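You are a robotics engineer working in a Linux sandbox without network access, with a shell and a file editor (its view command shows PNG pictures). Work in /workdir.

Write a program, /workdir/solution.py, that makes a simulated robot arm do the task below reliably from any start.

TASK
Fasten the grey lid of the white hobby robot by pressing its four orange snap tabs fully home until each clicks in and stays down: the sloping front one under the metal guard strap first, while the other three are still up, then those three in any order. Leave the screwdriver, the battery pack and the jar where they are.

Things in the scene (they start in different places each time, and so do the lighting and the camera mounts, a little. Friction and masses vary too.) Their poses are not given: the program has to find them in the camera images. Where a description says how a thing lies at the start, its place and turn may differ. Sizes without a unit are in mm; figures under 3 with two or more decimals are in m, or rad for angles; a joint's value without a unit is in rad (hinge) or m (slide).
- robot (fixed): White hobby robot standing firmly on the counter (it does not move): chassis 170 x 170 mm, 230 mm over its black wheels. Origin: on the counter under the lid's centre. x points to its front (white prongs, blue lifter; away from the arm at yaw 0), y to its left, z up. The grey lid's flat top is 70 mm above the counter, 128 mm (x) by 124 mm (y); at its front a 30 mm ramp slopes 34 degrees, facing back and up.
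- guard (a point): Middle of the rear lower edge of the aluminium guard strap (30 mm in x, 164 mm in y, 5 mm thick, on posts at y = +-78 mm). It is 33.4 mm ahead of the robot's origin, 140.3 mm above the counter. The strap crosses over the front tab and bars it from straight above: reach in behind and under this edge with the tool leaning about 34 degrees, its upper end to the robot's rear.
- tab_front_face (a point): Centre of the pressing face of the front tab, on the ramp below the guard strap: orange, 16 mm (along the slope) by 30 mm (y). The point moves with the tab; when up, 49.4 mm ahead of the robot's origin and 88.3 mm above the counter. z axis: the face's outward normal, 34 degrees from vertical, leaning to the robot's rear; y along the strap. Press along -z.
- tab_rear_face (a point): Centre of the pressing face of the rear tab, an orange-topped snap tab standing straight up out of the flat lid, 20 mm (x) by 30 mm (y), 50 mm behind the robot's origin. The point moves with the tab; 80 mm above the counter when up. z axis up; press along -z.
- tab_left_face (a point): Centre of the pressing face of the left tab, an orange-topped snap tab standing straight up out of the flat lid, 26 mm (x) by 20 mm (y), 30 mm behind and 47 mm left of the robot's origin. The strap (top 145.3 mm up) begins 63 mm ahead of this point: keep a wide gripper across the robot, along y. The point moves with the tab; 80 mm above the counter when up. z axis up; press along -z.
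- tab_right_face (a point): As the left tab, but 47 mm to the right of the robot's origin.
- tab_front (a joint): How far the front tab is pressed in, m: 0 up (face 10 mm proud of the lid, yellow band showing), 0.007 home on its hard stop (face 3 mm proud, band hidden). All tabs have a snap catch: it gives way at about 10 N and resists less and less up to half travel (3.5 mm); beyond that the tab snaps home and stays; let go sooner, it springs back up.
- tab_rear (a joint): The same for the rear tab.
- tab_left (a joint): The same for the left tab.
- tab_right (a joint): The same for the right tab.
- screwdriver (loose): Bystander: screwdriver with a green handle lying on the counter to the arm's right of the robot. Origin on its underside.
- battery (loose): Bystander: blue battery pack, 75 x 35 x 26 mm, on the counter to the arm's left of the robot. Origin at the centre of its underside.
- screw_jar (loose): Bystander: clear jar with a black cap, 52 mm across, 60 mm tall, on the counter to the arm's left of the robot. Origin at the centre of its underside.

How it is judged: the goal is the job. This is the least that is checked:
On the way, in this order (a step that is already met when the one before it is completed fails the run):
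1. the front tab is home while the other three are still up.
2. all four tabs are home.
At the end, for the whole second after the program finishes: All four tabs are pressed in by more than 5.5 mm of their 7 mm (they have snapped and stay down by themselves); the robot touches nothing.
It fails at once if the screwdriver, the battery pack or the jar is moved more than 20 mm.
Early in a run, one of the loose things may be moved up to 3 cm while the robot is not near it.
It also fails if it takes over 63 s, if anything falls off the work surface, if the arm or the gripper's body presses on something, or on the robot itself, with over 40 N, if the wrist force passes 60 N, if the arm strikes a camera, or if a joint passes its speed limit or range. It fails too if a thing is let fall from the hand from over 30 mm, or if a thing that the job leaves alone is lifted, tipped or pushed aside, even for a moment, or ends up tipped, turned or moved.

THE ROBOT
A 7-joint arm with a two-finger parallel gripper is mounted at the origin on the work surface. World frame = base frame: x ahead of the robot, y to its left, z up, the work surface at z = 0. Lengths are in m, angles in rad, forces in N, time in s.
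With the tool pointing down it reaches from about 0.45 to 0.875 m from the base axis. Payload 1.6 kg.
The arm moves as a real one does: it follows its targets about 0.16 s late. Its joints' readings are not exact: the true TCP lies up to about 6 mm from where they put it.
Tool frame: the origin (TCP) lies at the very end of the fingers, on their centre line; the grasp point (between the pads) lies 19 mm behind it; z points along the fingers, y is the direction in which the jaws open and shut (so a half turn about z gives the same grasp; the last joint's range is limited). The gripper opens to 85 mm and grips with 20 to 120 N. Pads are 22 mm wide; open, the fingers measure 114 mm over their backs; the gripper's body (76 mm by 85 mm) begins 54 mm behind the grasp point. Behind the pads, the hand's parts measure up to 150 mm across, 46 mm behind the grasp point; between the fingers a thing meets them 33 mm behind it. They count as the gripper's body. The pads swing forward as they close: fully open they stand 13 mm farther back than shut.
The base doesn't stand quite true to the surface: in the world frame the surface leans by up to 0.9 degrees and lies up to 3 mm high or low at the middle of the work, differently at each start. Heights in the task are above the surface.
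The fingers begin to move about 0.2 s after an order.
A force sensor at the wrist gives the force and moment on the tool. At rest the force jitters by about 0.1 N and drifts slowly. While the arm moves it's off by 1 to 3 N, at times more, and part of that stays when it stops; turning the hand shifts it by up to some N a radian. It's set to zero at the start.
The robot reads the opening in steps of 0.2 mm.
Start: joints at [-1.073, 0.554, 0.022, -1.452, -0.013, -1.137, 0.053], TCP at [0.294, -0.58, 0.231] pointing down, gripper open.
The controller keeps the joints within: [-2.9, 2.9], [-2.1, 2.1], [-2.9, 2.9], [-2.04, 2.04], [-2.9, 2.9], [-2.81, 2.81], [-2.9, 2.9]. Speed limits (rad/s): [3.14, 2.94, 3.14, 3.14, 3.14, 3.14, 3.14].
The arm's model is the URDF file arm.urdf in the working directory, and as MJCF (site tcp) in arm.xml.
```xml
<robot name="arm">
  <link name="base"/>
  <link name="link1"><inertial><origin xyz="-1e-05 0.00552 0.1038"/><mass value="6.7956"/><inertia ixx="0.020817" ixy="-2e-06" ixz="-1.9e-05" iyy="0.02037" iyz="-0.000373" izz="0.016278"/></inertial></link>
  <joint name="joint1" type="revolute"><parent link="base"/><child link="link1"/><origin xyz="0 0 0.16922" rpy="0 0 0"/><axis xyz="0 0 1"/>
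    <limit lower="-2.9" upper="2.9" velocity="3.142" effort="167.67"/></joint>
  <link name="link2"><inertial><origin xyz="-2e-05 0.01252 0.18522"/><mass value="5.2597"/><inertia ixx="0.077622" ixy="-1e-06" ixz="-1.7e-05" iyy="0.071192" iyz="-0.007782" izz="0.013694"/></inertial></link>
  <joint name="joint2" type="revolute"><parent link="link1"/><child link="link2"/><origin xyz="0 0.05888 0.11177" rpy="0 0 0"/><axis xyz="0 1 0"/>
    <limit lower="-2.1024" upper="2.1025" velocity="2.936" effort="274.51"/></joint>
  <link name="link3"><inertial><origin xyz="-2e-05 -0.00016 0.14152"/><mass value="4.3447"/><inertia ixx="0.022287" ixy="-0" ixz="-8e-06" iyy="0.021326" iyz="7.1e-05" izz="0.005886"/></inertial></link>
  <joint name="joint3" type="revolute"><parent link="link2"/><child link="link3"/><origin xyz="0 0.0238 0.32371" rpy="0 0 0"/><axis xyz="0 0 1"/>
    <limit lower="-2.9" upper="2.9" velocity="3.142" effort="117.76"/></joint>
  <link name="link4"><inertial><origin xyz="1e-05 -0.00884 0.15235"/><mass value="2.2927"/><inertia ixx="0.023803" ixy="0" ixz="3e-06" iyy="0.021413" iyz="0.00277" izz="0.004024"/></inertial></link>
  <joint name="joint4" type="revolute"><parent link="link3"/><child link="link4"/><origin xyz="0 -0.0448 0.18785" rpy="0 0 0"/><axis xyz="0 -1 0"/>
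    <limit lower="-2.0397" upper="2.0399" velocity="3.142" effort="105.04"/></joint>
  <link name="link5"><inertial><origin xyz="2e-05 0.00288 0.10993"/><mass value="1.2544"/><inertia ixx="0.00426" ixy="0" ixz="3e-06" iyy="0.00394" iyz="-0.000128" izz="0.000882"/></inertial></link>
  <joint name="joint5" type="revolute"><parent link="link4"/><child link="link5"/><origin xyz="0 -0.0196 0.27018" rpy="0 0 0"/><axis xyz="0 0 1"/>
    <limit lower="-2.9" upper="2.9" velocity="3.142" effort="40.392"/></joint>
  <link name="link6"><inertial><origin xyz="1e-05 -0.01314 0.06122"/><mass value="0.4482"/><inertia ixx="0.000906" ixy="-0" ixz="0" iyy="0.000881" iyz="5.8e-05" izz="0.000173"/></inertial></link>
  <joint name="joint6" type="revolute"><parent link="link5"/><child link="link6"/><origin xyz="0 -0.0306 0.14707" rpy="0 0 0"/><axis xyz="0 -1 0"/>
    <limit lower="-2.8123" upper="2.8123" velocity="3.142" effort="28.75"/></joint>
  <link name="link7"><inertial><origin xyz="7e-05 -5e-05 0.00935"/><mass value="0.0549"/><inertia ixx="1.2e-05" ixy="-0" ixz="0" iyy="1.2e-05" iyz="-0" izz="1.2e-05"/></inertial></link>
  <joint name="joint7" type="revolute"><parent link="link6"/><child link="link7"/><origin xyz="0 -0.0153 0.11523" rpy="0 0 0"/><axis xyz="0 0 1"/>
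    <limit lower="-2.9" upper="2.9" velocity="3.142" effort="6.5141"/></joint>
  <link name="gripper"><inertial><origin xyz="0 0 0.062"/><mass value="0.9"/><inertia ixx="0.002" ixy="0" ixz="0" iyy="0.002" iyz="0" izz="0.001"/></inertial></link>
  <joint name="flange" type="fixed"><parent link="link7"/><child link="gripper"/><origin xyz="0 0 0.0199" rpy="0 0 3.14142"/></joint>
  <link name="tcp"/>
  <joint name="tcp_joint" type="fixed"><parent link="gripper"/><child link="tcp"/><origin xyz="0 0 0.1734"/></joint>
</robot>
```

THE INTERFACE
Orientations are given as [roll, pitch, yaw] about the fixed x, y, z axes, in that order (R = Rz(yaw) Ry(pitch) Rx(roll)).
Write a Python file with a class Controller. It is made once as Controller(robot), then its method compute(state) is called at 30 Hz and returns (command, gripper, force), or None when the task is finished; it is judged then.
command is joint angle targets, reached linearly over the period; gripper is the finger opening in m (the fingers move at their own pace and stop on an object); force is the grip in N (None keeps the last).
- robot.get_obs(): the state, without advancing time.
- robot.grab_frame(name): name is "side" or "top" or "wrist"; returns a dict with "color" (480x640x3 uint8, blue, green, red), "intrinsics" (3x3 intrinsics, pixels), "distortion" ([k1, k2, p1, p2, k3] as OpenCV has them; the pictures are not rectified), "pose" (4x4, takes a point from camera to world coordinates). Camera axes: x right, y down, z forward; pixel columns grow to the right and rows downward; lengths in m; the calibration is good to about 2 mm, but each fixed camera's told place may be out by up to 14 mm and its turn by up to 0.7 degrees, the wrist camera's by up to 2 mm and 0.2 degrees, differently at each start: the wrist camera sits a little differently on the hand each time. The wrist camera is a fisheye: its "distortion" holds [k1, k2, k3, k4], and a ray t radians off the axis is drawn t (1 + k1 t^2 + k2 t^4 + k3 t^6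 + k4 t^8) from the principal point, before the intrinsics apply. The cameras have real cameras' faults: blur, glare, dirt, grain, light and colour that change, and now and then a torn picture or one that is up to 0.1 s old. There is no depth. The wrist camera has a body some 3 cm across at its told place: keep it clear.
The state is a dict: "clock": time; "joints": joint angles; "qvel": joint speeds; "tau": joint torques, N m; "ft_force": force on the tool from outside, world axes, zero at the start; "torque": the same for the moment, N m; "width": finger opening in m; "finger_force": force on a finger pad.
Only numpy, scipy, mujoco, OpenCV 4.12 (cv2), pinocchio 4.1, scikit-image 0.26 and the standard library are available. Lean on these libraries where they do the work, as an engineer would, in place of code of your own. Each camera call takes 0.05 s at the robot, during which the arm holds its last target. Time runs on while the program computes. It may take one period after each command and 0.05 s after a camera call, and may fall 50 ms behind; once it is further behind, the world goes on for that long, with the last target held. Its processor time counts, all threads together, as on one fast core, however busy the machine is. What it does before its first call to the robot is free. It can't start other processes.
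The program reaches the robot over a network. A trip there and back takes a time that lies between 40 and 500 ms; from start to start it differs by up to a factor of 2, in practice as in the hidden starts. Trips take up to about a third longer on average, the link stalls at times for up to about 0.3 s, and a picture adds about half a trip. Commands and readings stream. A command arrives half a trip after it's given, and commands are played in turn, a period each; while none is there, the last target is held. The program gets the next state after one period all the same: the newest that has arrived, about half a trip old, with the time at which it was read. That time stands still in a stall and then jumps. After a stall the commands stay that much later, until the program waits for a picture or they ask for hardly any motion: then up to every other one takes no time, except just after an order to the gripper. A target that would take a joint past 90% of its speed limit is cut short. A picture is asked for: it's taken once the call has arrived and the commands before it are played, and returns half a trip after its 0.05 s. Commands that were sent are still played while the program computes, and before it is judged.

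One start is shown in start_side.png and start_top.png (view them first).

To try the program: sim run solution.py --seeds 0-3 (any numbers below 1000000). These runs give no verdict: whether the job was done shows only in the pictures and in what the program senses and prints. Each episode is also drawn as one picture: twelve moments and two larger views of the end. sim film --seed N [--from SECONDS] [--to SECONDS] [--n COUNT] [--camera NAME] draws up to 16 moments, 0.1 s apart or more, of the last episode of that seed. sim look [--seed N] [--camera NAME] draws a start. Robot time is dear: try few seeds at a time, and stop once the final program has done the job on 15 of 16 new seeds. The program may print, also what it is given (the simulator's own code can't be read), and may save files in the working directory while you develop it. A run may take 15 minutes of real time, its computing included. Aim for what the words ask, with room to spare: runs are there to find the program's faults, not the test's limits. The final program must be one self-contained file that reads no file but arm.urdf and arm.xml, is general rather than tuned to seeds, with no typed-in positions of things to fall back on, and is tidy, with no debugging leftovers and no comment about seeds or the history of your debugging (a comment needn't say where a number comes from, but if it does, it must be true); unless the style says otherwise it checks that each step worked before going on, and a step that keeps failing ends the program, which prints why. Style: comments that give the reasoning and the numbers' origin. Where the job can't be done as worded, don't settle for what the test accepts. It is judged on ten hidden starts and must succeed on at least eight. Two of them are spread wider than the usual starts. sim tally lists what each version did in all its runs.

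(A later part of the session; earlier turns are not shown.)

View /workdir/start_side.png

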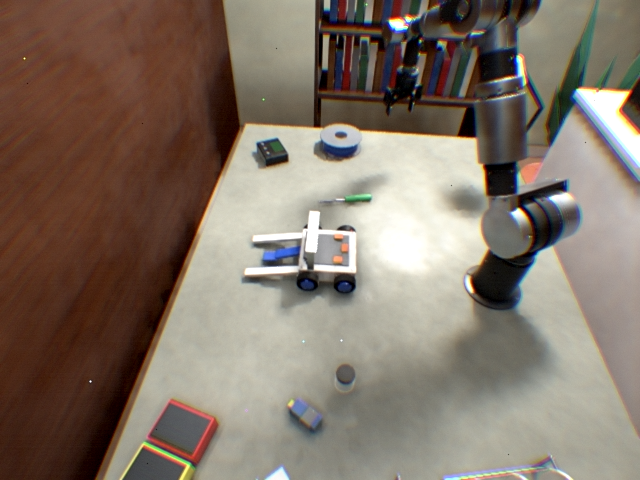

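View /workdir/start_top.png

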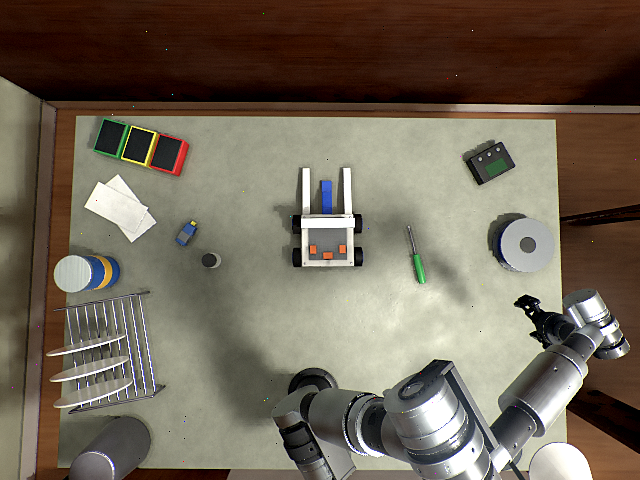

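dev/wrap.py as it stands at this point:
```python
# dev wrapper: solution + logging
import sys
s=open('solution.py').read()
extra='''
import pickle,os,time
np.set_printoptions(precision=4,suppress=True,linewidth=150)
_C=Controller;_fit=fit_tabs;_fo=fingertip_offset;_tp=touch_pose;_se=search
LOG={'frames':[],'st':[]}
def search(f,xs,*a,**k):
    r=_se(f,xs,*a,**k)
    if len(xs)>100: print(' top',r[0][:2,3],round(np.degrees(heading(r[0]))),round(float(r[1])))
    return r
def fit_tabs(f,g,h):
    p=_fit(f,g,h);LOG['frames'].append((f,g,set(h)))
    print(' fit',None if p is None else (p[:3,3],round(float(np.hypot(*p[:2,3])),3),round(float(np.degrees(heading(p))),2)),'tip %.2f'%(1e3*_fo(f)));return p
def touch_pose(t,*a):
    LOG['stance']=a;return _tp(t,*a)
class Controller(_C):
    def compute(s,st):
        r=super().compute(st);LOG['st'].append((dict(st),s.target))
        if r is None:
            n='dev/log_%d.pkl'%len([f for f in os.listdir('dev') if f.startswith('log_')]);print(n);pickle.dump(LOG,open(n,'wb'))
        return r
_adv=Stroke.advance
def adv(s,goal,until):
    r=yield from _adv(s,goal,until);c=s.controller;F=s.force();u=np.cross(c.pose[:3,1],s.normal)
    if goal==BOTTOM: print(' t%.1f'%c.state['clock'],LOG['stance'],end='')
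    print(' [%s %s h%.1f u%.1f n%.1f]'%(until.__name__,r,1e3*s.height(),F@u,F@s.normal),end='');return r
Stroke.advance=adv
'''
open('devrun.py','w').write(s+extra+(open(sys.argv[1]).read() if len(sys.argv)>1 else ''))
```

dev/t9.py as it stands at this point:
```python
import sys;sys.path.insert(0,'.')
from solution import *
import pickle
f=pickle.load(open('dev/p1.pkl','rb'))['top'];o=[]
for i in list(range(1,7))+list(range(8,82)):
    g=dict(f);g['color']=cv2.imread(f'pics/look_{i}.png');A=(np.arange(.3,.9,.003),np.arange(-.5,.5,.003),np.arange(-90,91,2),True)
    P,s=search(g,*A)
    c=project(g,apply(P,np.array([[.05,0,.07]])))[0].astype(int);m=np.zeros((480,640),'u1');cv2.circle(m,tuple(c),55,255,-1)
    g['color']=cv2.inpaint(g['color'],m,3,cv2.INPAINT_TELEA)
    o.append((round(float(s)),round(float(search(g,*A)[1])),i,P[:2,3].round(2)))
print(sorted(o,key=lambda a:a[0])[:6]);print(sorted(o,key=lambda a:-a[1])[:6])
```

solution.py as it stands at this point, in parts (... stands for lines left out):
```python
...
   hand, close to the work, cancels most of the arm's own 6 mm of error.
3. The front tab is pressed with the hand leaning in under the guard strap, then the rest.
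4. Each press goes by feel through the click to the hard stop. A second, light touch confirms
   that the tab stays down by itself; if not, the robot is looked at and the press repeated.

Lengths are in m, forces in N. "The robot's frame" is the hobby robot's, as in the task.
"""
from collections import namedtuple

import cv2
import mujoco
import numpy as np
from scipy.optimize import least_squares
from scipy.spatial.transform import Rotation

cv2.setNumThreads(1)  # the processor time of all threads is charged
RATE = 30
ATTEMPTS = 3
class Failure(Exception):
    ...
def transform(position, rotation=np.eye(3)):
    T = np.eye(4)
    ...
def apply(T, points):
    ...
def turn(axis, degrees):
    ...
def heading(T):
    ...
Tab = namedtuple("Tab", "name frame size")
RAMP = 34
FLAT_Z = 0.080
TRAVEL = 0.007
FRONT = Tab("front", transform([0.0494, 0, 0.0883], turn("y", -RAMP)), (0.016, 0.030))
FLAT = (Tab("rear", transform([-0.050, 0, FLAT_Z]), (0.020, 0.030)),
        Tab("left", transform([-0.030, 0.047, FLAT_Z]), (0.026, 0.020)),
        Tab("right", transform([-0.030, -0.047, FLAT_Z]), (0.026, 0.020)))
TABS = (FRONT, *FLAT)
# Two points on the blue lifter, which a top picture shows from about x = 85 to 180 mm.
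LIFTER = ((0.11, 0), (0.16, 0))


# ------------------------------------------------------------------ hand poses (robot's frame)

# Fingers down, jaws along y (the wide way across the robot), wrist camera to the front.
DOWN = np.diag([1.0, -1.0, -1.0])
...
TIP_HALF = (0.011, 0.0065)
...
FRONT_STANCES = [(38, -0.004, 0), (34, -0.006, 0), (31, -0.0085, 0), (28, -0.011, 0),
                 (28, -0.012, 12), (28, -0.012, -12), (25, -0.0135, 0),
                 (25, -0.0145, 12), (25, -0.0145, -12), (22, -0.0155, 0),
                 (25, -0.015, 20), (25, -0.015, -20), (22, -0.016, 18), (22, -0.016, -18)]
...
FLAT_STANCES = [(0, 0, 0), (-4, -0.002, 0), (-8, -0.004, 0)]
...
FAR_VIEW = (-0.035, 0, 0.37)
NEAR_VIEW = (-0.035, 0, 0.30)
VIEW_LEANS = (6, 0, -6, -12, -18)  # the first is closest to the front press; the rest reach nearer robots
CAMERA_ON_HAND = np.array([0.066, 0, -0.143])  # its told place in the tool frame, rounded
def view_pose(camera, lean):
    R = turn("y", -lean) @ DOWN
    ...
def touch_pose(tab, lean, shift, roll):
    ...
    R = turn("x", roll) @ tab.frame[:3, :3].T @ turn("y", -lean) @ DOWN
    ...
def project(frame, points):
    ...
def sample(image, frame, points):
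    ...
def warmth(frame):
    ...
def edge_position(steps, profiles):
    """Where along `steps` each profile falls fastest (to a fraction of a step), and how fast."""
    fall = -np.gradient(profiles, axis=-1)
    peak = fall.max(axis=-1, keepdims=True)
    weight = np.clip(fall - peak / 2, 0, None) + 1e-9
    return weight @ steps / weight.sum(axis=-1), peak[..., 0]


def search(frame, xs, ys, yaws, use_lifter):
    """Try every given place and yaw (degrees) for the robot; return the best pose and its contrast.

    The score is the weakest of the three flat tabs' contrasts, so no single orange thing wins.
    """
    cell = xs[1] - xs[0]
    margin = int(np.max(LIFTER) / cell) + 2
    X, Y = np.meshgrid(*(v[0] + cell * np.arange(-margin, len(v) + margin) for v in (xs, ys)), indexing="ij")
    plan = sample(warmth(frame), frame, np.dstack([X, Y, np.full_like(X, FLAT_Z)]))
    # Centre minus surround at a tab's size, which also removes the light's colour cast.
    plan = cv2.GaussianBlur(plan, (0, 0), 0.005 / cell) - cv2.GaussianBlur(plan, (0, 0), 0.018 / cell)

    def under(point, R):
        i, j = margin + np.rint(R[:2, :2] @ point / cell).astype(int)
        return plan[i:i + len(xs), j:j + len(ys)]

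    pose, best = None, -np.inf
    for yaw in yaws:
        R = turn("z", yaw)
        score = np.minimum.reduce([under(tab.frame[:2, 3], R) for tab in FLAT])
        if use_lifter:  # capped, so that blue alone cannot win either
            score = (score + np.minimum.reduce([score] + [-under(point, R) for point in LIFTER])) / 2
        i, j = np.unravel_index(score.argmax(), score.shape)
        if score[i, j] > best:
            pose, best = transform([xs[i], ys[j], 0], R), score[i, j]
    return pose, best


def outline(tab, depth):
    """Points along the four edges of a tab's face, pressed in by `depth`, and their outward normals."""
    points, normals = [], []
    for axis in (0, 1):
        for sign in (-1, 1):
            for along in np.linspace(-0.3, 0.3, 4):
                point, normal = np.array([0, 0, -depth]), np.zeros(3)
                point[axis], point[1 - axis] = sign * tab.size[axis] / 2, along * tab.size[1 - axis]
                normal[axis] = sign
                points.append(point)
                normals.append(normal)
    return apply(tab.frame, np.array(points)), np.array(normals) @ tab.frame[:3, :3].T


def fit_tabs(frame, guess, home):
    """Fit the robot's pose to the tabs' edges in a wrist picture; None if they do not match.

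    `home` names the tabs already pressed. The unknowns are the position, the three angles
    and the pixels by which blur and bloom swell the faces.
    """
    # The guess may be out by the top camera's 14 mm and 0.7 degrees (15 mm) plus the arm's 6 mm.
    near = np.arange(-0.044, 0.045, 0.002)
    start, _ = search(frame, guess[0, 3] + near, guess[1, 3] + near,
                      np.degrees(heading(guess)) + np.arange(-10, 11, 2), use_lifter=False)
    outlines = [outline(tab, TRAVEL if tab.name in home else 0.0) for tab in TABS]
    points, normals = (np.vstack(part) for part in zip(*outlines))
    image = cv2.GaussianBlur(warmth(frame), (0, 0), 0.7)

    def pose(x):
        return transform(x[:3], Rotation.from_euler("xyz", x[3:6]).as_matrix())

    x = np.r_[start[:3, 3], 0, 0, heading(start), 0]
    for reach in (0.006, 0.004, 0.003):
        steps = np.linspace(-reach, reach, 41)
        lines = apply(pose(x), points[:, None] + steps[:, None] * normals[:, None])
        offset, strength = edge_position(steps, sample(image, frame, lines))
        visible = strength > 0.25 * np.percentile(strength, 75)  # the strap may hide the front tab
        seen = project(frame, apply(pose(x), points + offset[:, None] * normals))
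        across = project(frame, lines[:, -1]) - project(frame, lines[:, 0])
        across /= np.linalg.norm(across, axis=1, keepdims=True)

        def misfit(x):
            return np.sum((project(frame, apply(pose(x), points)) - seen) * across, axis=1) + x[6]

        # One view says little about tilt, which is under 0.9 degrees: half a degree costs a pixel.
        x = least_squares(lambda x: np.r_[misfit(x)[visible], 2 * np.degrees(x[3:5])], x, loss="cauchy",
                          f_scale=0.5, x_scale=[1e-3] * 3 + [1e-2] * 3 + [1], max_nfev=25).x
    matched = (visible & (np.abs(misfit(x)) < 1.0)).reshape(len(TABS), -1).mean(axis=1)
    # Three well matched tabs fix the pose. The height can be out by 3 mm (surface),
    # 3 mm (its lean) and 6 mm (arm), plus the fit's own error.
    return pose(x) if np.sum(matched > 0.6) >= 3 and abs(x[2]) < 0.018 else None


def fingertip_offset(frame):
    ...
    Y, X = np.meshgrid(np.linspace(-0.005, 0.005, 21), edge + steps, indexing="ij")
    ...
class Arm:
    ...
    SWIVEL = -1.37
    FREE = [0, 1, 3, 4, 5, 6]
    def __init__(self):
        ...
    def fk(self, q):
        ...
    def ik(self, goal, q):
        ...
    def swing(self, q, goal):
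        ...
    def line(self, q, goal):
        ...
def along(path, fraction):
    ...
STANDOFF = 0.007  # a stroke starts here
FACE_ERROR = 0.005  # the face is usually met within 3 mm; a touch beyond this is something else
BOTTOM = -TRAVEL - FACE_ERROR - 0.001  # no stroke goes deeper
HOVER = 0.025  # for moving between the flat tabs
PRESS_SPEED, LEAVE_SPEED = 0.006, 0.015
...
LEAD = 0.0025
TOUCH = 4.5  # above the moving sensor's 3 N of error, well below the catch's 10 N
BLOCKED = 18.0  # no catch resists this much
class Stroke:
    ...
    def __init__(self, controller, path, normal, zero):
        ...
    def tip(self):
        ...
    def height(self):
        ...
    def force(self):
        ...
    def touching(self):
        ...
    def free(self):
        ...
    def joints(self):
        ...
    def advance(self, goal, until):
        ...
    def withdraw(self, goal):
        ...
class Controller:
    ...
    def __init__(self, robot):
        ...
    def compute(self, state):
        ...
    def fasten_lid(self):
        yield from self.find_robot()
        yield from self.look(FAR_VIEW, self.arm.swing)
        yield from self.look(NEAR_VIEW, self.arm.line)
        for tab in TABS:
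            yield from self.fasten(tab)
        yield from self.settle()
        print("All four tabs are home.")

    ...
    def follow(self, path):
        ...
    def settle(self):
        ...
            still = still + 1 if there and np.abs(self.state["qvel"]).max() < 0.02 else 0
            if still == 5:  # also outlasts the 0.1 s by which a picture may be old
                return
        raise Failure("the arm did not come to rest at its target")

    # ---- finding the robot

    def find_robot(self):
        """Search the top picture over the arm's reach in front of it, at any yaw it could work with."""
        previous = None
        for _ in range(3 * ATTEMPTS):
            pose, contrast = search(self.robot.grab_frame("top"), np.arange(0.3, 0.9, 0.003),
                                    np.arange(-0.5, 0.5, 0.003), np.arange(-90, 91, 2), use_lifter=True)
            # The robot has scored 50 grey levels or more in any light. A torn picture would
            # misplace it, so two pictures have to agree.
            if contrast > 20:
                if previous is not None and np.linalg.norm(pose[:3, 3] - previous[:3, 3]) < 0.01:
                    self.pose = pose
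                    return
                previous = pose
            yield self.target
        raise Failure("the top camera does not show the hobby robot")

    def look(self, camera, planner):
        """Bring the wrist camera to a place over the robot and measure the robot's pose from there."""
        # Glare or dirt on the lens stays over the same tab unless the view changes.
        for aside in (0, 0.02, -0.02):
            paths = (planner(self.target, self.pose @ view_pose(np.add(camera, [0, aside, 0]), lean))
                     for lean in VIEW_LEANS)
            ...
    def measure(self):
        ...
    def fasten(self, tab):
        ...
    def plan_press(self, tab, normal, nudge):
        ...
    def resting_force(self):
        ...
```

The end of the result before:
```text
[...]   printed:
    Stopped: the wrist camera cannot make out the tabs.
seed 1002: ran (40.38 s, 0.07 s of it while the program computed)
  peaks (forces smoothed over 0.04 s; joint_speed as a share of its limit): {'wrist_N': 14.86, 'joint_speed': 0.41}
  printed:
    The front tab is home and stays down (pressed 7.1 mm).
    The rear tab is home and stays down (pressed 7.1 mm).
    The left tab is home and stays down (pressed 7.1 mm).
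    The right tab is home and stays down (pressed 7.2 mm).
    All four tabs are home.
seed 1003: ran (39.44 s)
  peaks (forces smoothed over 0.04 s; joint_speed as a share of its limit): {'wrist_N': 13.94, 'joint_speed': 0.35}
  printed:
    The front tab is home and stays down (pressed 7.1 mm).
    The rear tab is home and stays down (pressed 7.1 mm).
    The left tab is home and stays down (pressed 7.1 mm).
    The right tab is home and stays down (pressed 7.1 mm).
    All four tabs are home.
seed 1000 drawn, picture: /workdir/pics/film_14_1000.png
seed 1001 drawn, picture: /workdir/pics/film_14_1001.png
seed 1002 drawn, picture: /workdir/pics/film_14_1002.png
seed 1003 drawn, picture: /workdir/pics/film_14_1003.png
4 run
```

```bash
cd /workdir; python dev/wrap.py; sim run devrun.py --seeds 1001; python - <<'E'
import pickle,cv2,numpy as np
L=pickle.load(open('dev/log_7.pkl','rb'));I=[L['frames'][i][0]['color'] for i in (0,4,8)]
W=[cv2.cvtColor(np.clip((a[...,2].astype(float)-a[...,0])*1.5+80,0,255).astype('u1'),8) for a in I]
cv2.imwrite('m.png',np.vstack([np.hstack(I),np.hstack(W)]))
E
```

View /workdir/m.png

```text
seed 1001: ran (10.58 s, 0.25 s of it while the program computed)
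  peaks (forces smoothed over 0.04 s; joint_speed as a share of its limit): {'wrist_N': 3.5, 'joint_speed': 0.3}
  printed:
     top [0.795 0.469] 54 34
     top [0.795 0.469] 54 34
     fit None tip -1.54
     fit None tip -1.47
     fit None tip -1.40
     fit None tip -1.38
     fit None tip -1.36
     fit None tip -1.38
     fit None tip -1.38
     fit None tip -1.39
     fit None tip -1.40
     fit None tip -1.38
     fit None tip -1.43
     fit None tip -1.38
    Stopped: the wrist camera cannot make out the tabs.
    dev/log_7.pkl
seed 1001 drawn, picture: /workdir/pics/film_15_1001.png
1 run
```

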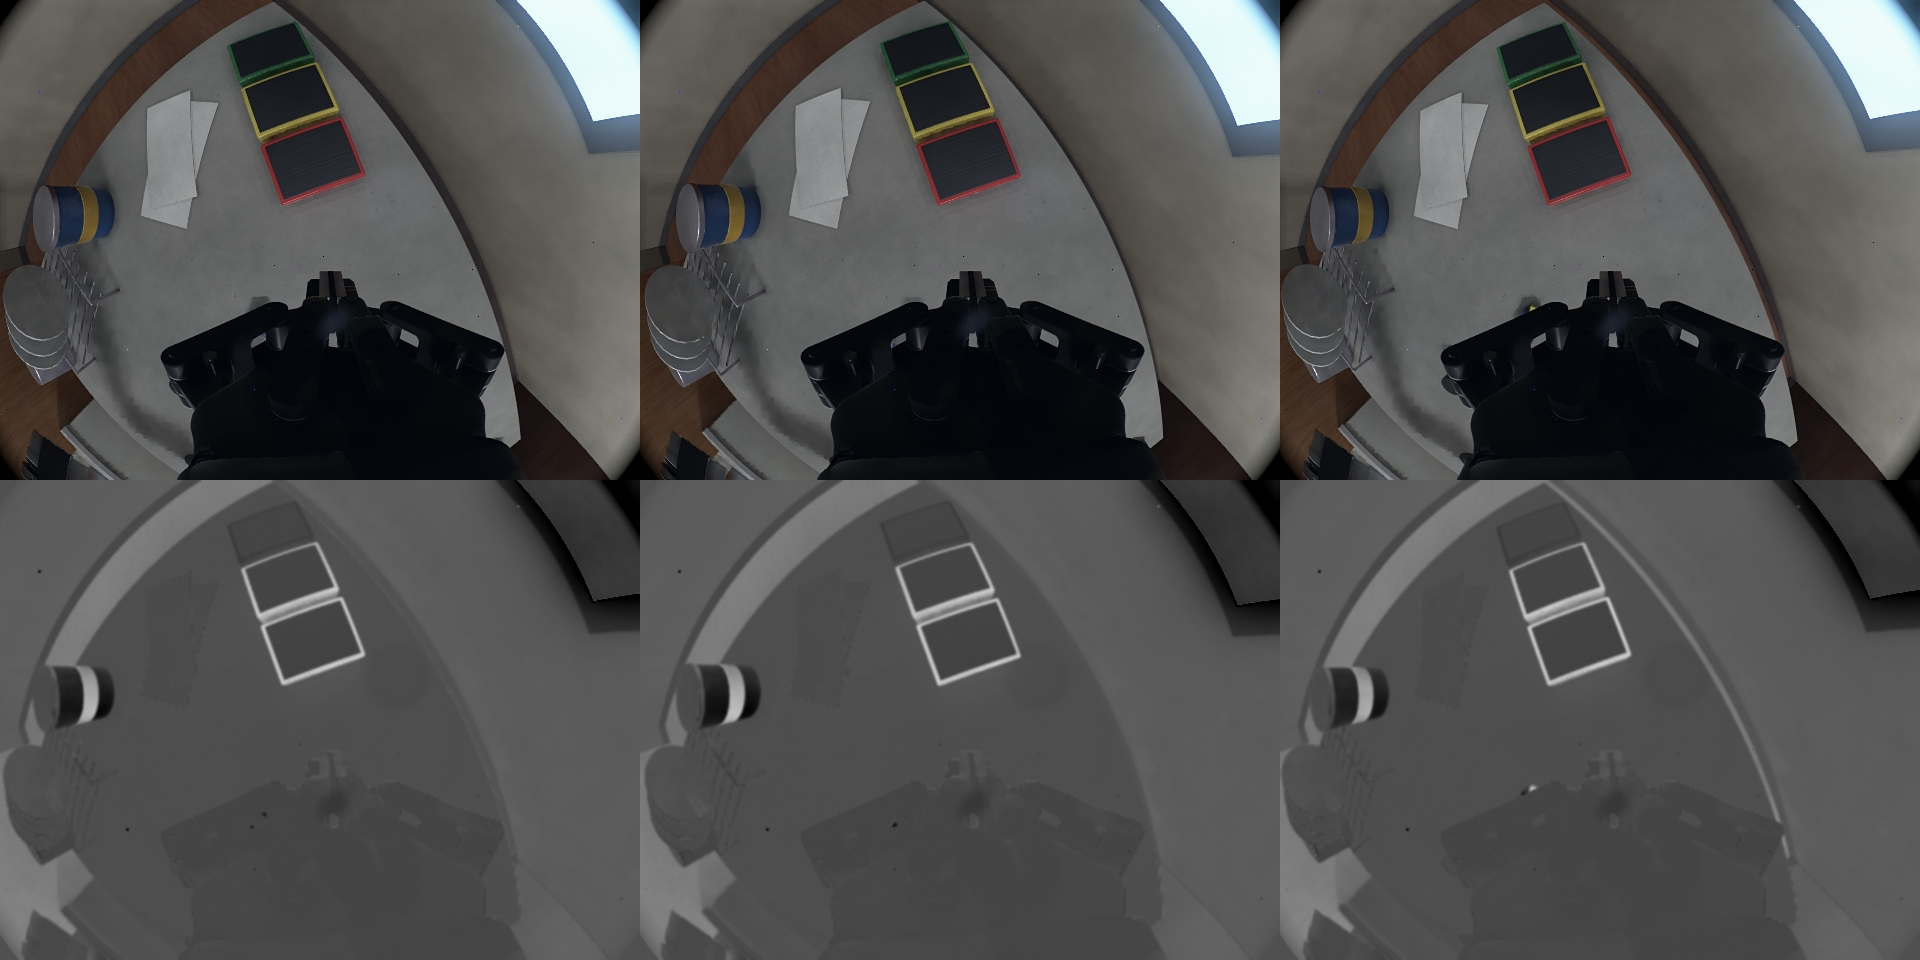

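```bash
cd /workdir; sim look --seed 1001 --camera top; sim look --seed 1001 --camera side; python -c "
import cv2,numpy as np
a=cv2.imread('pics/look_82.png');b=cv2.imread('pics/look_83.png')
c=cv2.resize(a[100:300,180:447],(640,480),interpolation=cv2.INTER_CUBIC)
w=cv2.cvtColor(np.clip((c[...,2].astype(float)-c[...,0])*1.5+80,0,255).astype('u1'),8)
cv2.imwrite('m.png',np.vstack([np.hstack([a,b]),np.hstack([c,w])]))"
```

View /workdir/m.png

```text
picture: /workdir/pics/look_82.png
picture: /workdir/pics/look_83.png
```

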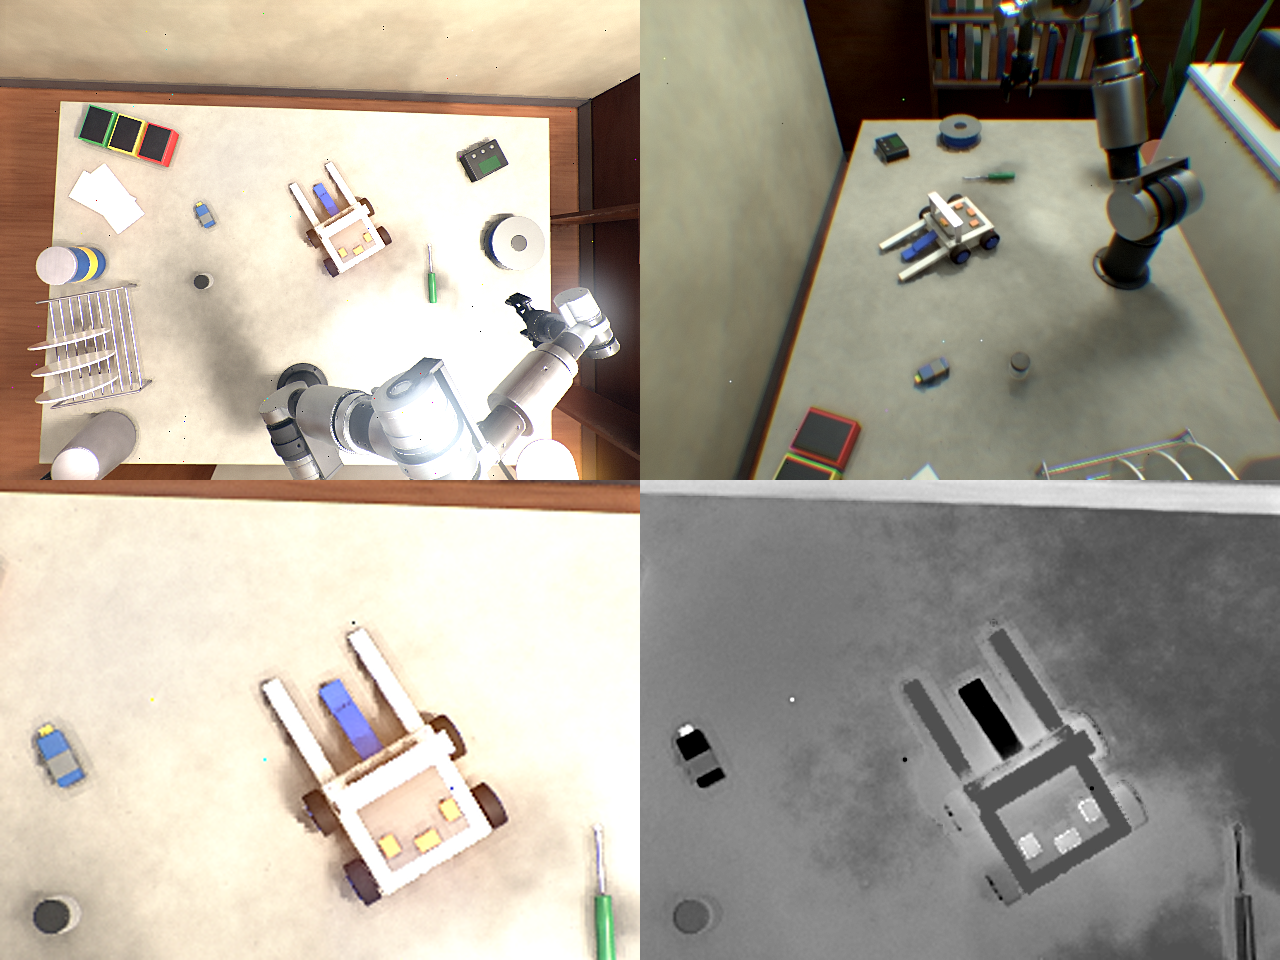

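```bash
cd /workdir; python - <<'E'
s=open('solution.py').read()
a=s.index('def search(');b=s.index('def outline(')
s=s[:a]+'''def search(frame, xs, ys, yaws, use_lifter):
    """Try every given place and yaw (degrees) for the robot; yield (pose, score), best place first.

    The tabs' score is the weakest tab against the warmest patch of lid around them, so neither
    one orange thing nor a red rim passes for three tabs, and the light's colour cast cancels.
    """
    cell = xs[1] - xs[0]
    margin = int(np.max(LIFTER) / cell) + 2
    X, Y = np.meshgrid(*(v[0] + cell * np.arange(-margin, len(v) + margin) for v in (xs, ys)), indexing="ij")
    plan = sample(warmth(frame), frame, np.dstack([X, Y, np.full_like(X, FLAT_Z)]))
    plan = cv2.GaussianBlur(plan, (0, 0), 0.003 / cell)

    def under(points, R):
        corners = margin + np.rint(np.array(points) @ R[:2, :2].T / cell).astype(int)
        return [plan[i:i + len(xs), j:j + len(ys)] for i, j in corners]

    best, best_yaw = np.zeros((len(xs), len(ys))), np.zeros((len(xs), len(ys)))
    for yaw in yaws:
        R = turn("z", yaw)
        lid = under(BARE_LID, R)
        score = np.minimum.reduce(under([tab.frame[:2, 3] for tab in FLAT], R)) - np.maximum.reduce(lid)
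        if use_lifter:  # a geometric mean, so that it takes both
            blue = np.minimum.reduce(lid) - np.maximum.reduce(under(LIFTER, R))
            score = np.sqrt(score.clip(0) * blue.clip(0))
        best_yaw[score > best] = yaw
        best = np.maximum(best, score)
    while True:
        i, j = np.unravel_index(best.argmax(), best.shape)
        yield transform([xs[i], ys[j], 0], turn("z", best_yaw[i, j])), best[i, j]
        best[np.hypot(xs[:, None] - xs[i], ys - ys[j]) < 0.06] = 0  # the wrist camera covers that much


'''+s[b:]
s=s.replace("""    start, _ = search(frame, guess[0, 3] + near, guess[1, 3] + near,
                      np.degrees(heading(guess)) + np.arange(-10, 11, 2), use_lifter=False)""","""    start, _ = next(search(frame, guess[0, 3] + near, guess[1, 3] + near,
                           np.degrees(heading(guess)) + np.arange(-12, 13, 2), use_lifter=False))""")
s=s.replace("# Two points on the blue","# Points on the lid between the flat tabs and ahead of them.\nBARE_LID = ((-0.040, 0.026), (-0.040, -0.026), (-0.020, 0))\n# Two points on the blue").replace("  # the wrist camera covers that much","  # the same thing again")
a=s.index('    def find_robot');b=s.index('    def look(')
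s=s[:a]+'''    def find_robot(self):
        """Check the top camera's best candidates with the wrist camera until one is the robot."""
        frames = [self.robot.grab_frame("top") for _ in range(3)]
        # The median of three pictures outvotes a torn one.
        frame = dict(frames[0], color=np.median([f["color"] for f in frames], axis=0))
        # Anywhere in front of the arm and within its reach, facing away from it at any angle.
        candidates = search(frame, np.arange(0.3, 0.9, 0.003), np.arange(-0.5, 0.5, 0.003),
                            np.arange(-90, 91, 2), use_lifter=True)
        for self.pose, score in islice(candidates, ATTEMPTS):
            try:
                yield from self.look(FAR_VIEW, self.arm.swing)
                return
            except Failure as reason:
                print(f"Candidate at {self.pose[:2, 3].round(2)} (score {score:.0f}) rejected: {reason}.")
        raise Failure("the hobby robot was not found")

'''+s[b:]
s=s.replace("""        yield from self.find_robot()
        yield from self.look(FAR_VIEW, self.arm.swing)
""","""        yield from self.find_robot()
""").replace("from collections import namedtuple\n","from collections import namedtuple\nfrom itertools import islice\n")
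s=s.replace("for self.pose, score in islice(candidates, ATTEMPTS):\n","for pose, score in islice(candidates, ATTEMPTS):\n            self.pose = pose\n").replace("{self.pose[:2, 3].round(2)}","{pose[:2, 3].round(2)}")
open('solution.py','w').write(s)
w=open('dev/wrap.py').read()
a=w.index('def search(f');b=w.index('def fit_tabs(f')
open('dev/wrap.py','w').write(w[:a]+w[b:])
E
for s in $(seq 81 130); do sim look --seed $s --camera top >/dev/null; done
cat > dev/t9.py <<'E'
import sys,time;sys.path.insert(0,'.')
from solution import *
import pickle,glob
f=pickle.load(open('dev/p1.pkl','rb'))['top'];A=(np.arange(.3,.9,.003),np.arange(-.5,.5,.003),np.arange(-90,91,2),True)
ids=[i for i in range(1,134) if i not in (7,83)];ref={}
for name,gain in [('plain',1),('over',np.array([1.35,1.5,1.6])),('dim',.45)]:
  o=[];t=time.time()
  for i in ids:
    g=dict(f);g['color']=np.clip(cv2.imread(f'pics/look_{i}.png')*gain,0,255)
    c=list(islice(search(g,*A),2));P=c[0][0];ref.setdefault(i,P)
    o.append((round(c[0][1]/max(c[1][1],1),1).item(),int(c[0][1]),int(c[1][1]),i,int(1e3*np.linalg.norm((P-ref[i])[:3,3])),int(np.degrees(heading(P)-heading(ref[i])))))
  print(name,(time.time()-t)/len(ids),sorted(o)[:7],'moved',[a for a in o if a[4]>12 or abs(a[5])>5])
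xy=np.array([P[:2,3] for P in ref.values()]);print(xy.min(0),xy.max(0),np.degrees(np.sort([heading(P) for P in ref.values()]))[[0,1,-2,-1]])
for n in sorted(glob.glob('dev/log_*.pkl')):
    print(n,[None if (p:=fit_tabs(*fr)) is None else (p[:3,3]*1e3).round(1).tolist() for fr in pickle.load(open(n,'rb'))['frames'][::2]][:3])
E
python dev/t9.py
```

```text
plain 0.07189906280459339 [(2.7, 68, 25, 82, 0, 0), (3.0, 156, 52, 38, 0, 0), (3.1, 126, 40, 10, 0, 0), (3.2, 129, 40, 65, 0, 0), (3.7, 150, 41, 94, 0, 0), (4.0, 117, 29, 119, 0, 0), (4.1, 111, 27, 106, 0, 0)] moved []
over 0.07372848132184444 [(1.4, 32, 22, 108, 9, 4), (1.5, 33, 21, 82, 4, 4), (1.7, 66, 39, 119, 6, 7), (1.9, 112, 58, 97, 2, -1), (2.0, 106, 53, 22, 8, -5), (2.0, 126, 62, 49, 0, 0), (2.2, 101, 45, 94, 9, 1)] moved [(2.6, 109, 42, 33, 3, 6), (6.7, 135, 20, 91, 6, 6), (1.7, 66, 39, 119, 6, 7), (8.5, 132, 15, 128, 4, 6)]
dim 0.07409099950135209 [(2.7, 30, 11, 82, 0, 0), (3.0, 70, 23, 38, 0, 0), (3.1, 56, 18, 10, 0, 0), (3.2, 58, 18, 65, 0, 0), (3.7, 67, 18, 94, 0, 0), (4.0, 52, 13, 119, 0, 0), (4.1, 50, 12, 106, 0, 0)] moved []
[ 0.438 -0.179] [0.657 0.181] [-42. -40.  36.  52.]
dev/log_0.pkl [[530.3, -36.3, -2.0], [530.6, -36.4, -2.4]]
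dev/log_1.pkl [[469.4, 12.5, -2.2], [469.8, 12.6, -3.2]]
dev/log_2.pkl [[502.2, 92.0, -4.7], [502.5, 92.1, -6.1]]
dev/log_3.pkl [[639.5, 74.8, -5.6], [640.0, 74.6, -5.4]]
dev/log_4.pkl [[502.2, 92.0, -4.8], [502.5, 92.1, -6.2]]
dev/log_5.pkl [[469.4, 12.5, -2.2], [469.8, 12.6, -3.2], [469.8, 12.7, -3.1]]
dev/log_6.pkl [[469.4, 12.5, -2.3], [469.8, 12.7, -3.3], [469.6, 12.7, -3.8]]
dev/log_7.pkl [None, None, None]
```

```bash
cd /workdir; cat > dev/t10.py <<'E'
import sys,time;sys.path.insert(0,'.')
from solution import *
import pickle
f=pickle.load(open('dev/p1.pkl','rb'))['top'];A=(np.arange(.3,.9,.003),np.arange(-.5,.5,.003),np.arange(-90,91,2),True)
o=[];ref=f['color'].mean(2)
for i in [i for i in range(1,134) if i not in (7,82,83)]:
    g=dict(f);I=g['color']=cv2.imread(f'pics/look_{i}.png');P=next(search(g,*A))[0]
    # anchor on the arm's base ring
    r=cv2.matchTemplate(I.mean(2)[320:440,250:380].astype('f4'),ref[358:398,285:345].astype('f4'),cv2.TM_CCOEFF_NORMED);y,x=np.unravel_index(r.argmax(),r.shape)
    p=P[:2,3]+[.01,-.008]+np.array([y+320-358,x+250-285])*.0033
    o.append((round(float(np.hypot(*p)),3),i if i<7 else i-1 if i<82 else i-3,round(float(r.max()),2),round(np.degrees(heading(P)-np.arctan2(p[1],p[0])))))
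print(sorted(o)[:22]);print([a for a in o if a[1] in (1,2,9,26,34,65,72)])
E
python dev/t10.py
```

```text
[(0.479, 65, 0.66, -13), (0.482, 113, 0.75, 29), (0.484, 61, 0.61, 11), (0.49, 102, 0.56, -29), (0.493, 25, 0.62, 8), (0.495, 73, 0.56, 0), (0.498, 12, 0.69, -18), (0.5, 85, 0.66, 5), (0.504, 45, 0.67, 3), (0.504, 88, 0.55, -10), (0.505, 35, 0.76, 10), (0.505, 103, 0.8, -1), (0.506, 19, 0.63, -25), (0.508, 75, 0.68, 14), (0.508, 126, 0.66, 9), (0.509, 95, 0.54, 10), (0.511, 83, 0.56, -22), (0.512, 8, 0.56, -9), (0.513, 96, 0.64, 22), (0.515, 33, 0.65, -27), (0.518, 34, 0.66, 4), (0.518, 71, 0.64, 2)]
[(0.636, 1, 0.6, 35), (0.588, 2, 0.61, 3), (0.652, 9, 0.55, -6), (0.523, 26, 1.0, -1), (0.518, 34, 0.66, 4), (0.479, 65, 0.66, -13), (0.553, 72, 0.7, -1)]
```

```bash
cd /workdir; sim run solution.py --seeds 2000-2003 | grep -v drawn;  sim run solution.py --seeds 2004-2007 | grep -v drawn
```

```text
seed 2000: ran (40.3 s, 0.14 s of it while the program computed)
  peaks (forces smoothed over 0.04 s; joint_speed as a share of its limit): {'wrist_N': 15.28, 'joint_speed': 0.42}
  printed:
    The front tab is home and stays down (pressed 7.1 mm).
    The rear tab is home and stays down (pressed 7.1 mm).
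    The left tab is home and stays down (pressed 7.1 mm).
    The right tab is home and stays down (pressed 7.1 mm).
    All four tabs are home.
seed 2001: ran (40.57 s, 0.12 s of it while the program computed)
  peaks (forces smoothed over 0.04 s; joint_speed as a share of its limit): {'wrist_N': 16.17, 'joint_speed': 0.41}
  printed:
    The front tab is home and stays down (pressed 7.1 mm).
    The rear tab is home and stays down (pressed 7.1 mm).
    The left tab is home and stays down (pressed 7.1 mm).
    The right tab is home and stays down (pressed 7.1 mm).
    All four tabs are home.
seed 2002: ran (39.28 s, 0.12 s of it while the program computed)
  peaks (forces smoothed over 0.04 s; joint_speed as a share of its limit): {'wrist_N': 15.04, 'joint_speed': 0.39}
  printed:
    The front tab is home and stays down (pressed 7.1 mm).
    The rear tab is home and stays down (pressed 7.1 mm).
    The left tab is home and stays down (pressed 7.1 mm).
    The right tab is home and stays down (pressed 7.1 mm).
    All four tabs are home.
seed 2003: ran (37.81 s, 0.13 s of it while the program computed)
  peaks (forces smoothed over 0.04 s; joint_speed as a share of its limit): {'wrist_N': 13.09, 'joint_speed': 0.37}
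  printed:
    The front tab is home and stays down (pressed 7.0 mm).
    The rear tab is home and stays down (pressed 7.1 mm).
    The left tab is home and stays down (pressed 7.1 mm).
    The right tab is home and stays down (pressed 7.1 mm).
    All four tabs are home.
4 run
seed 2004: ran (38.76 s, 0.11 s of it while the program computed)
  peaks (forces smoothed over 0.04 s; joint_speed as a share of its limit): {'wrist_N': 16.16, 'joint_speed': 0.42}
  printed:
    The front tab is home and stays down (pressed 7.0 mm).
    The rear tab is home and stays down (pressed 7.1 mm).
    The left tab is home and stays down (pressed 7.1 mm).
    The right tab is home and stays down (pressed 7.1 mm).
    All four tabs are home.
seed 2005: ran (37.83 s, 0.11 s of it while the program computed)
  peaks (forces smoothed over 0.04 s; joint_speed as a share of its limit): {'wrist_N': 13.07, 'joint_speed': 0.37}
  printed:
    The front tab is home and stays down (pressed 7.2 mm).
    The rear tab is home and stays down (pressed 7.1 mm).
    The left tab is home and stays down (pressed 7.1 mm).
    The right tab is home and stays down (pressed 7.1 mm).
    All four tabs are home.
seed 2006: ran (38.67 s, 0.13 s of it while the program computed)
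  peaks (forces smoothed over 0.04 s; joint_speed as a share of its limit): {'wrist_N': 16.08, 'joint_speed': 0.37}
  printed:
    The front tab is home and stays down (pressed 7.1 mm).
    The rear tab is home and stays down (pressed 7.1 mm).
    The left tab is home and stays down (pressed 7.1 mm).
    The right tab is home and stays down (pressed 7.1 mm).
    All four tabs are home.
seed 2007: ran (38.42 s, 0.12 s of it while the program computed)
  peaks (forces smoothed over 0.04 s; joint_speed as a share of its limit): {'wrist_N': 16.12, 'joint_speed': 0.42}
  printed:
    The front tab is home and stays down (pressed 7.1 mm).
    The rear tab is home and stays down (pressed 7.1 mm).
    The left tab is home and stays down (pressed 7.1 mm).
    The right tab is home and stays down (pressed 7.1 mm).
    All four tabs are home.
4 run
```

```bash
cd /workdir; sim run solution.py --seeds 2008-2011 | grep -v drawn;  sim run solution.py --seeds 2012-2015; sim run solution.py --seeds 1001; sim film --seed 2015 --from 7 --to 15 --n 12 --camera wrist; ls -t pics | head -3
```

```text
seed 2008: ran (40.35 s, 0.11 s of it while the program computed)
  peaks (forces smoothed over 0.04 s; joint_speed as a share of its limit): {'wrist_N': 18.88, 'joint_speed': 0.42}
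  printed:
    The front tab is home and stays down (pressed 7.1 mm).
    The rear tab is home and stays down (pressed 7.1 mm).
    The left tab is home and stays down (pressed 7.1 mm).
    The right tab is home and stays down (pressed 7.1 mm).
    All four tabs are home.
seed 2009: ran (38.97 s, 0.11 s of it while the program computed)
  peaks (forces smoothed over 0.04 s; joint_speed as a share of its limit): {'wrist_N': 14.92, 'joint_speed': 0.42}
  printed:
    The front tab is home and stays down (pressed 7.0 mm).
    The rear tab is home and stays down (pressed 7.1 mm).
    The left tab is home and stays down (pressed 7.2 mm).
    The right tab is home and stays down (pressed 7.1 mm).
    All four tabs are home.
seed 2010: ran (40.23 s, 0.09 s of it while the program computed)
  peaks (forces smoothed over 0.04 s; joint_speed as a share of its limit): {'wrist_N': 16.52, 'joint_speed': 0.41}
  printed:
    The front tab is home and stays down (pressed 7.2 mm).
    The rear tab is home and stays down (pressed 7.1 mm).
    The left tab is home and stays down (pressed 7.1 mm).
    The right tab is home and stays down (pressed 7.1 mm).
    All four tabs are home.
seed 2011: ran (39.89 s, 0.13 s of it while the program computed)
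  peaks (forces smoothed over 0.04 s; joint_speed as a share of its limit): {'wrist_N': 16.83, 'joint_speed': 0.42}
  printed:
    The front tab is home and stays down (pressed 7.1 mm).
    The rear tab is home and stays down (pressed 7.1 mm).
    The left tab is home and stays down (pressed 7.2 mm).
    The right tab is home and stays down (pressed 7.2 mm).
    All four tabs are home.
4 run
seed 2012: ran (39.58 s, 0.12 s of it while the program computed)
  peaks (forces smoothed over 0.04 s; joint_speed as a share of its limit): {'wrist_N': 13.81, 'joint_speed': 0.4}
  printed:
    The front tab is home and stays down (pressed 7.1 mm).
    The rear tab is home and stays down (pressed 7.1 mm).
    The left tab is home and stays down (pressed 7.1 mm).
    The right tab is home and stays down (pressed 7.2 mm).
    All four tabs are home.
seed 2013: ran (39.8 s, 0.09 s of it while the program computed)
  peaks (forces smoothed over 0.04 s; joint_speed as a share of its limit): {'wrist_N': 19.01, 'joint_speed': 0.41}
  printed:
    The front tab is home and stays down (pressed 7.1 mm).
    The rear tab is home and stays down (pressed 7.2 mm).
    The left tab is home and stays down (pressed 7.1 mm).
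    The right tab is home and stays down (pressed 7.1 mm).
    All four tabs are home.
seed 2014: ran (37.16 s, 0.08 s of it while the program computed)
  peaks (forces smoothed over 0.04 s; joint_speed as a share of its limit): {'wrist_N': 13.38, 'joint_speed': 0.38}
  printed:
    The front tab is home and stays down (pressed 7.2 mm).
    The rear tab is home and stays down (pressed 7.1 mm).
    The left tab is home and stays down (pressed 7.0 mm).
    The right tab is home and stays down (pressed 7.1 mm).
    All four tabs are home.
seed 2015: ran (39.17 s, 0.12 s of it while the program computed)
  peaks (forces smoothed over 0.04 s; joint_speed as a share of its limit): {'wrist_N': 12.36, 'joint_speed': 0.37}
  printed:
    The front tab is home and stays down (pressed 7.0 mm).
    The rear tab is home and stays down (pressed 7.1 mm).
    The left tab is home and stays down (pressed 7.1 mm).
    The right tab is home and stays down (pressed 7.1 mm).
    All four tabs are home.
seed 2012 drawn, picture: /workdir/pics/film_31_2012.png
seed 2013 drawn, picture: /workdir/pics/film_31_2013.png
seed 2014 drawn, picture: /workdir/pics/film_31_2014.png
seed 2015 drawn, picture: /workdir/pics/film_31_2015.png
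4 run
seed 1001: ran (39.99 s, 0.06 s of it while the program computed)
  peaks (forces smoothed over 0.04 s; joint_speed as a share of its limit): {'wrist_N': 15.39, 'joint_speed': 0.31}
  printed:
    The front tab is home and stays down (pressed 7.0 mm).
    The rear tab is home and stays down (pressed 7.1 mm).
    The left tab is home and stays down (pressed 7.1 mm).
    The right tab is home and stays down (pressed 7.1 mm).
    All four tabs are home.
seed 1001 drawn, picture: /workdir/pics/film_32_1001.png
1 run
picture: /workdir/pics/part_0_2015.png
part_0_2015.png
film_32_1001.png
film_31_2015.png
```

View /workdir/pics/film_31_2013.png

```bash
cd /workdir; sim tally; rm -f probe0.py probe1.py probe2.py devrun.py m.png; rm -rf __pycache__; grep -n "seed\|pickle\|open(" solution.py; wc -l solution.py
```

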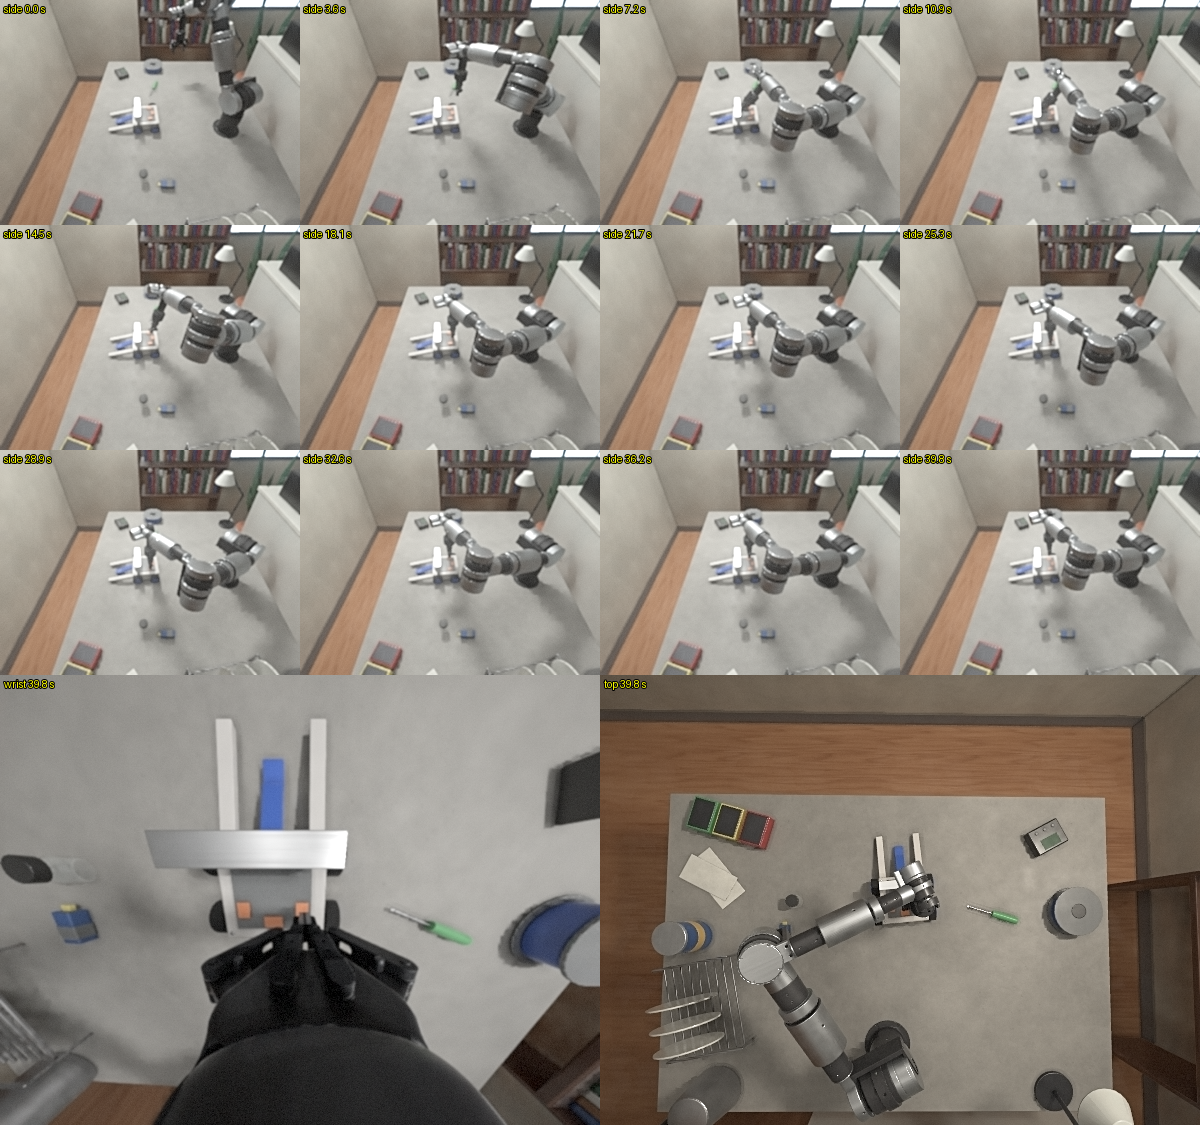

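```text
version 1, probe0.py: 1 runs, on seeds 1; peak wrist force 0 N, highest fall 0 mm, largest shift of a thing to be left alone 0 mm
version 2, probe1.py: 1 runs, on seeds 26; peak wrist force 4 N, highest fall 0 mm, largest shift of a thing to be left alone 0 mm
version 3, probe2.py: 1 runs, on seeds 2; peak wrist force 22 N, highest fall 0 mm, largest shift of a thing to be left alone 0 mm
version 4, devrun.py: 2 runs, on seeds 65,72; peak wrist force 16 N, highest fall 0 mm, largest shift of a thing to be left alone 0 mm
version 5, devrun.py: 2 runs, on seeds 9,34; peak wrist force 16 N, highest fall 0 mm, largest shift of a thing to be left alone 0 mm
version 6, devrun.py: 1 runs, on seeds 34; peak wrist force 16 N, highest fall 0 mm, largest shift of a thing to be left alone 0 mm
version 7, devrun.py: 1 runs, on seeds 65; peak wrist force 18 N, highest fall 0 mm, largest shift of a thing to be left alone 0 mm
version 8, devrun.py: 1 runs, on seeds 65; peak wrist force 19 N, highest fall 0 mm, largest shift of a thing to be left alone 0 mm
version 9, solution.py: 4 runs, on seeds 1000-1003; peak wrist force 16 N, highest fall 0 mm, largest shift of a thing to be left alone 0 mm
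version 10, devrun.py: 1 runs, on seeds 1001; peak wrist force 4 N, highest fall 0 mm, largest shift of a thing to be left alone 0 mm
version 11, solution.py as it stands: 17 runs, on seeds 1001,2000-2015; peak wrist force 19 N, highest fall 0 mm, largest shift of a thing to be left alone 0 mm
559 solution.py
```

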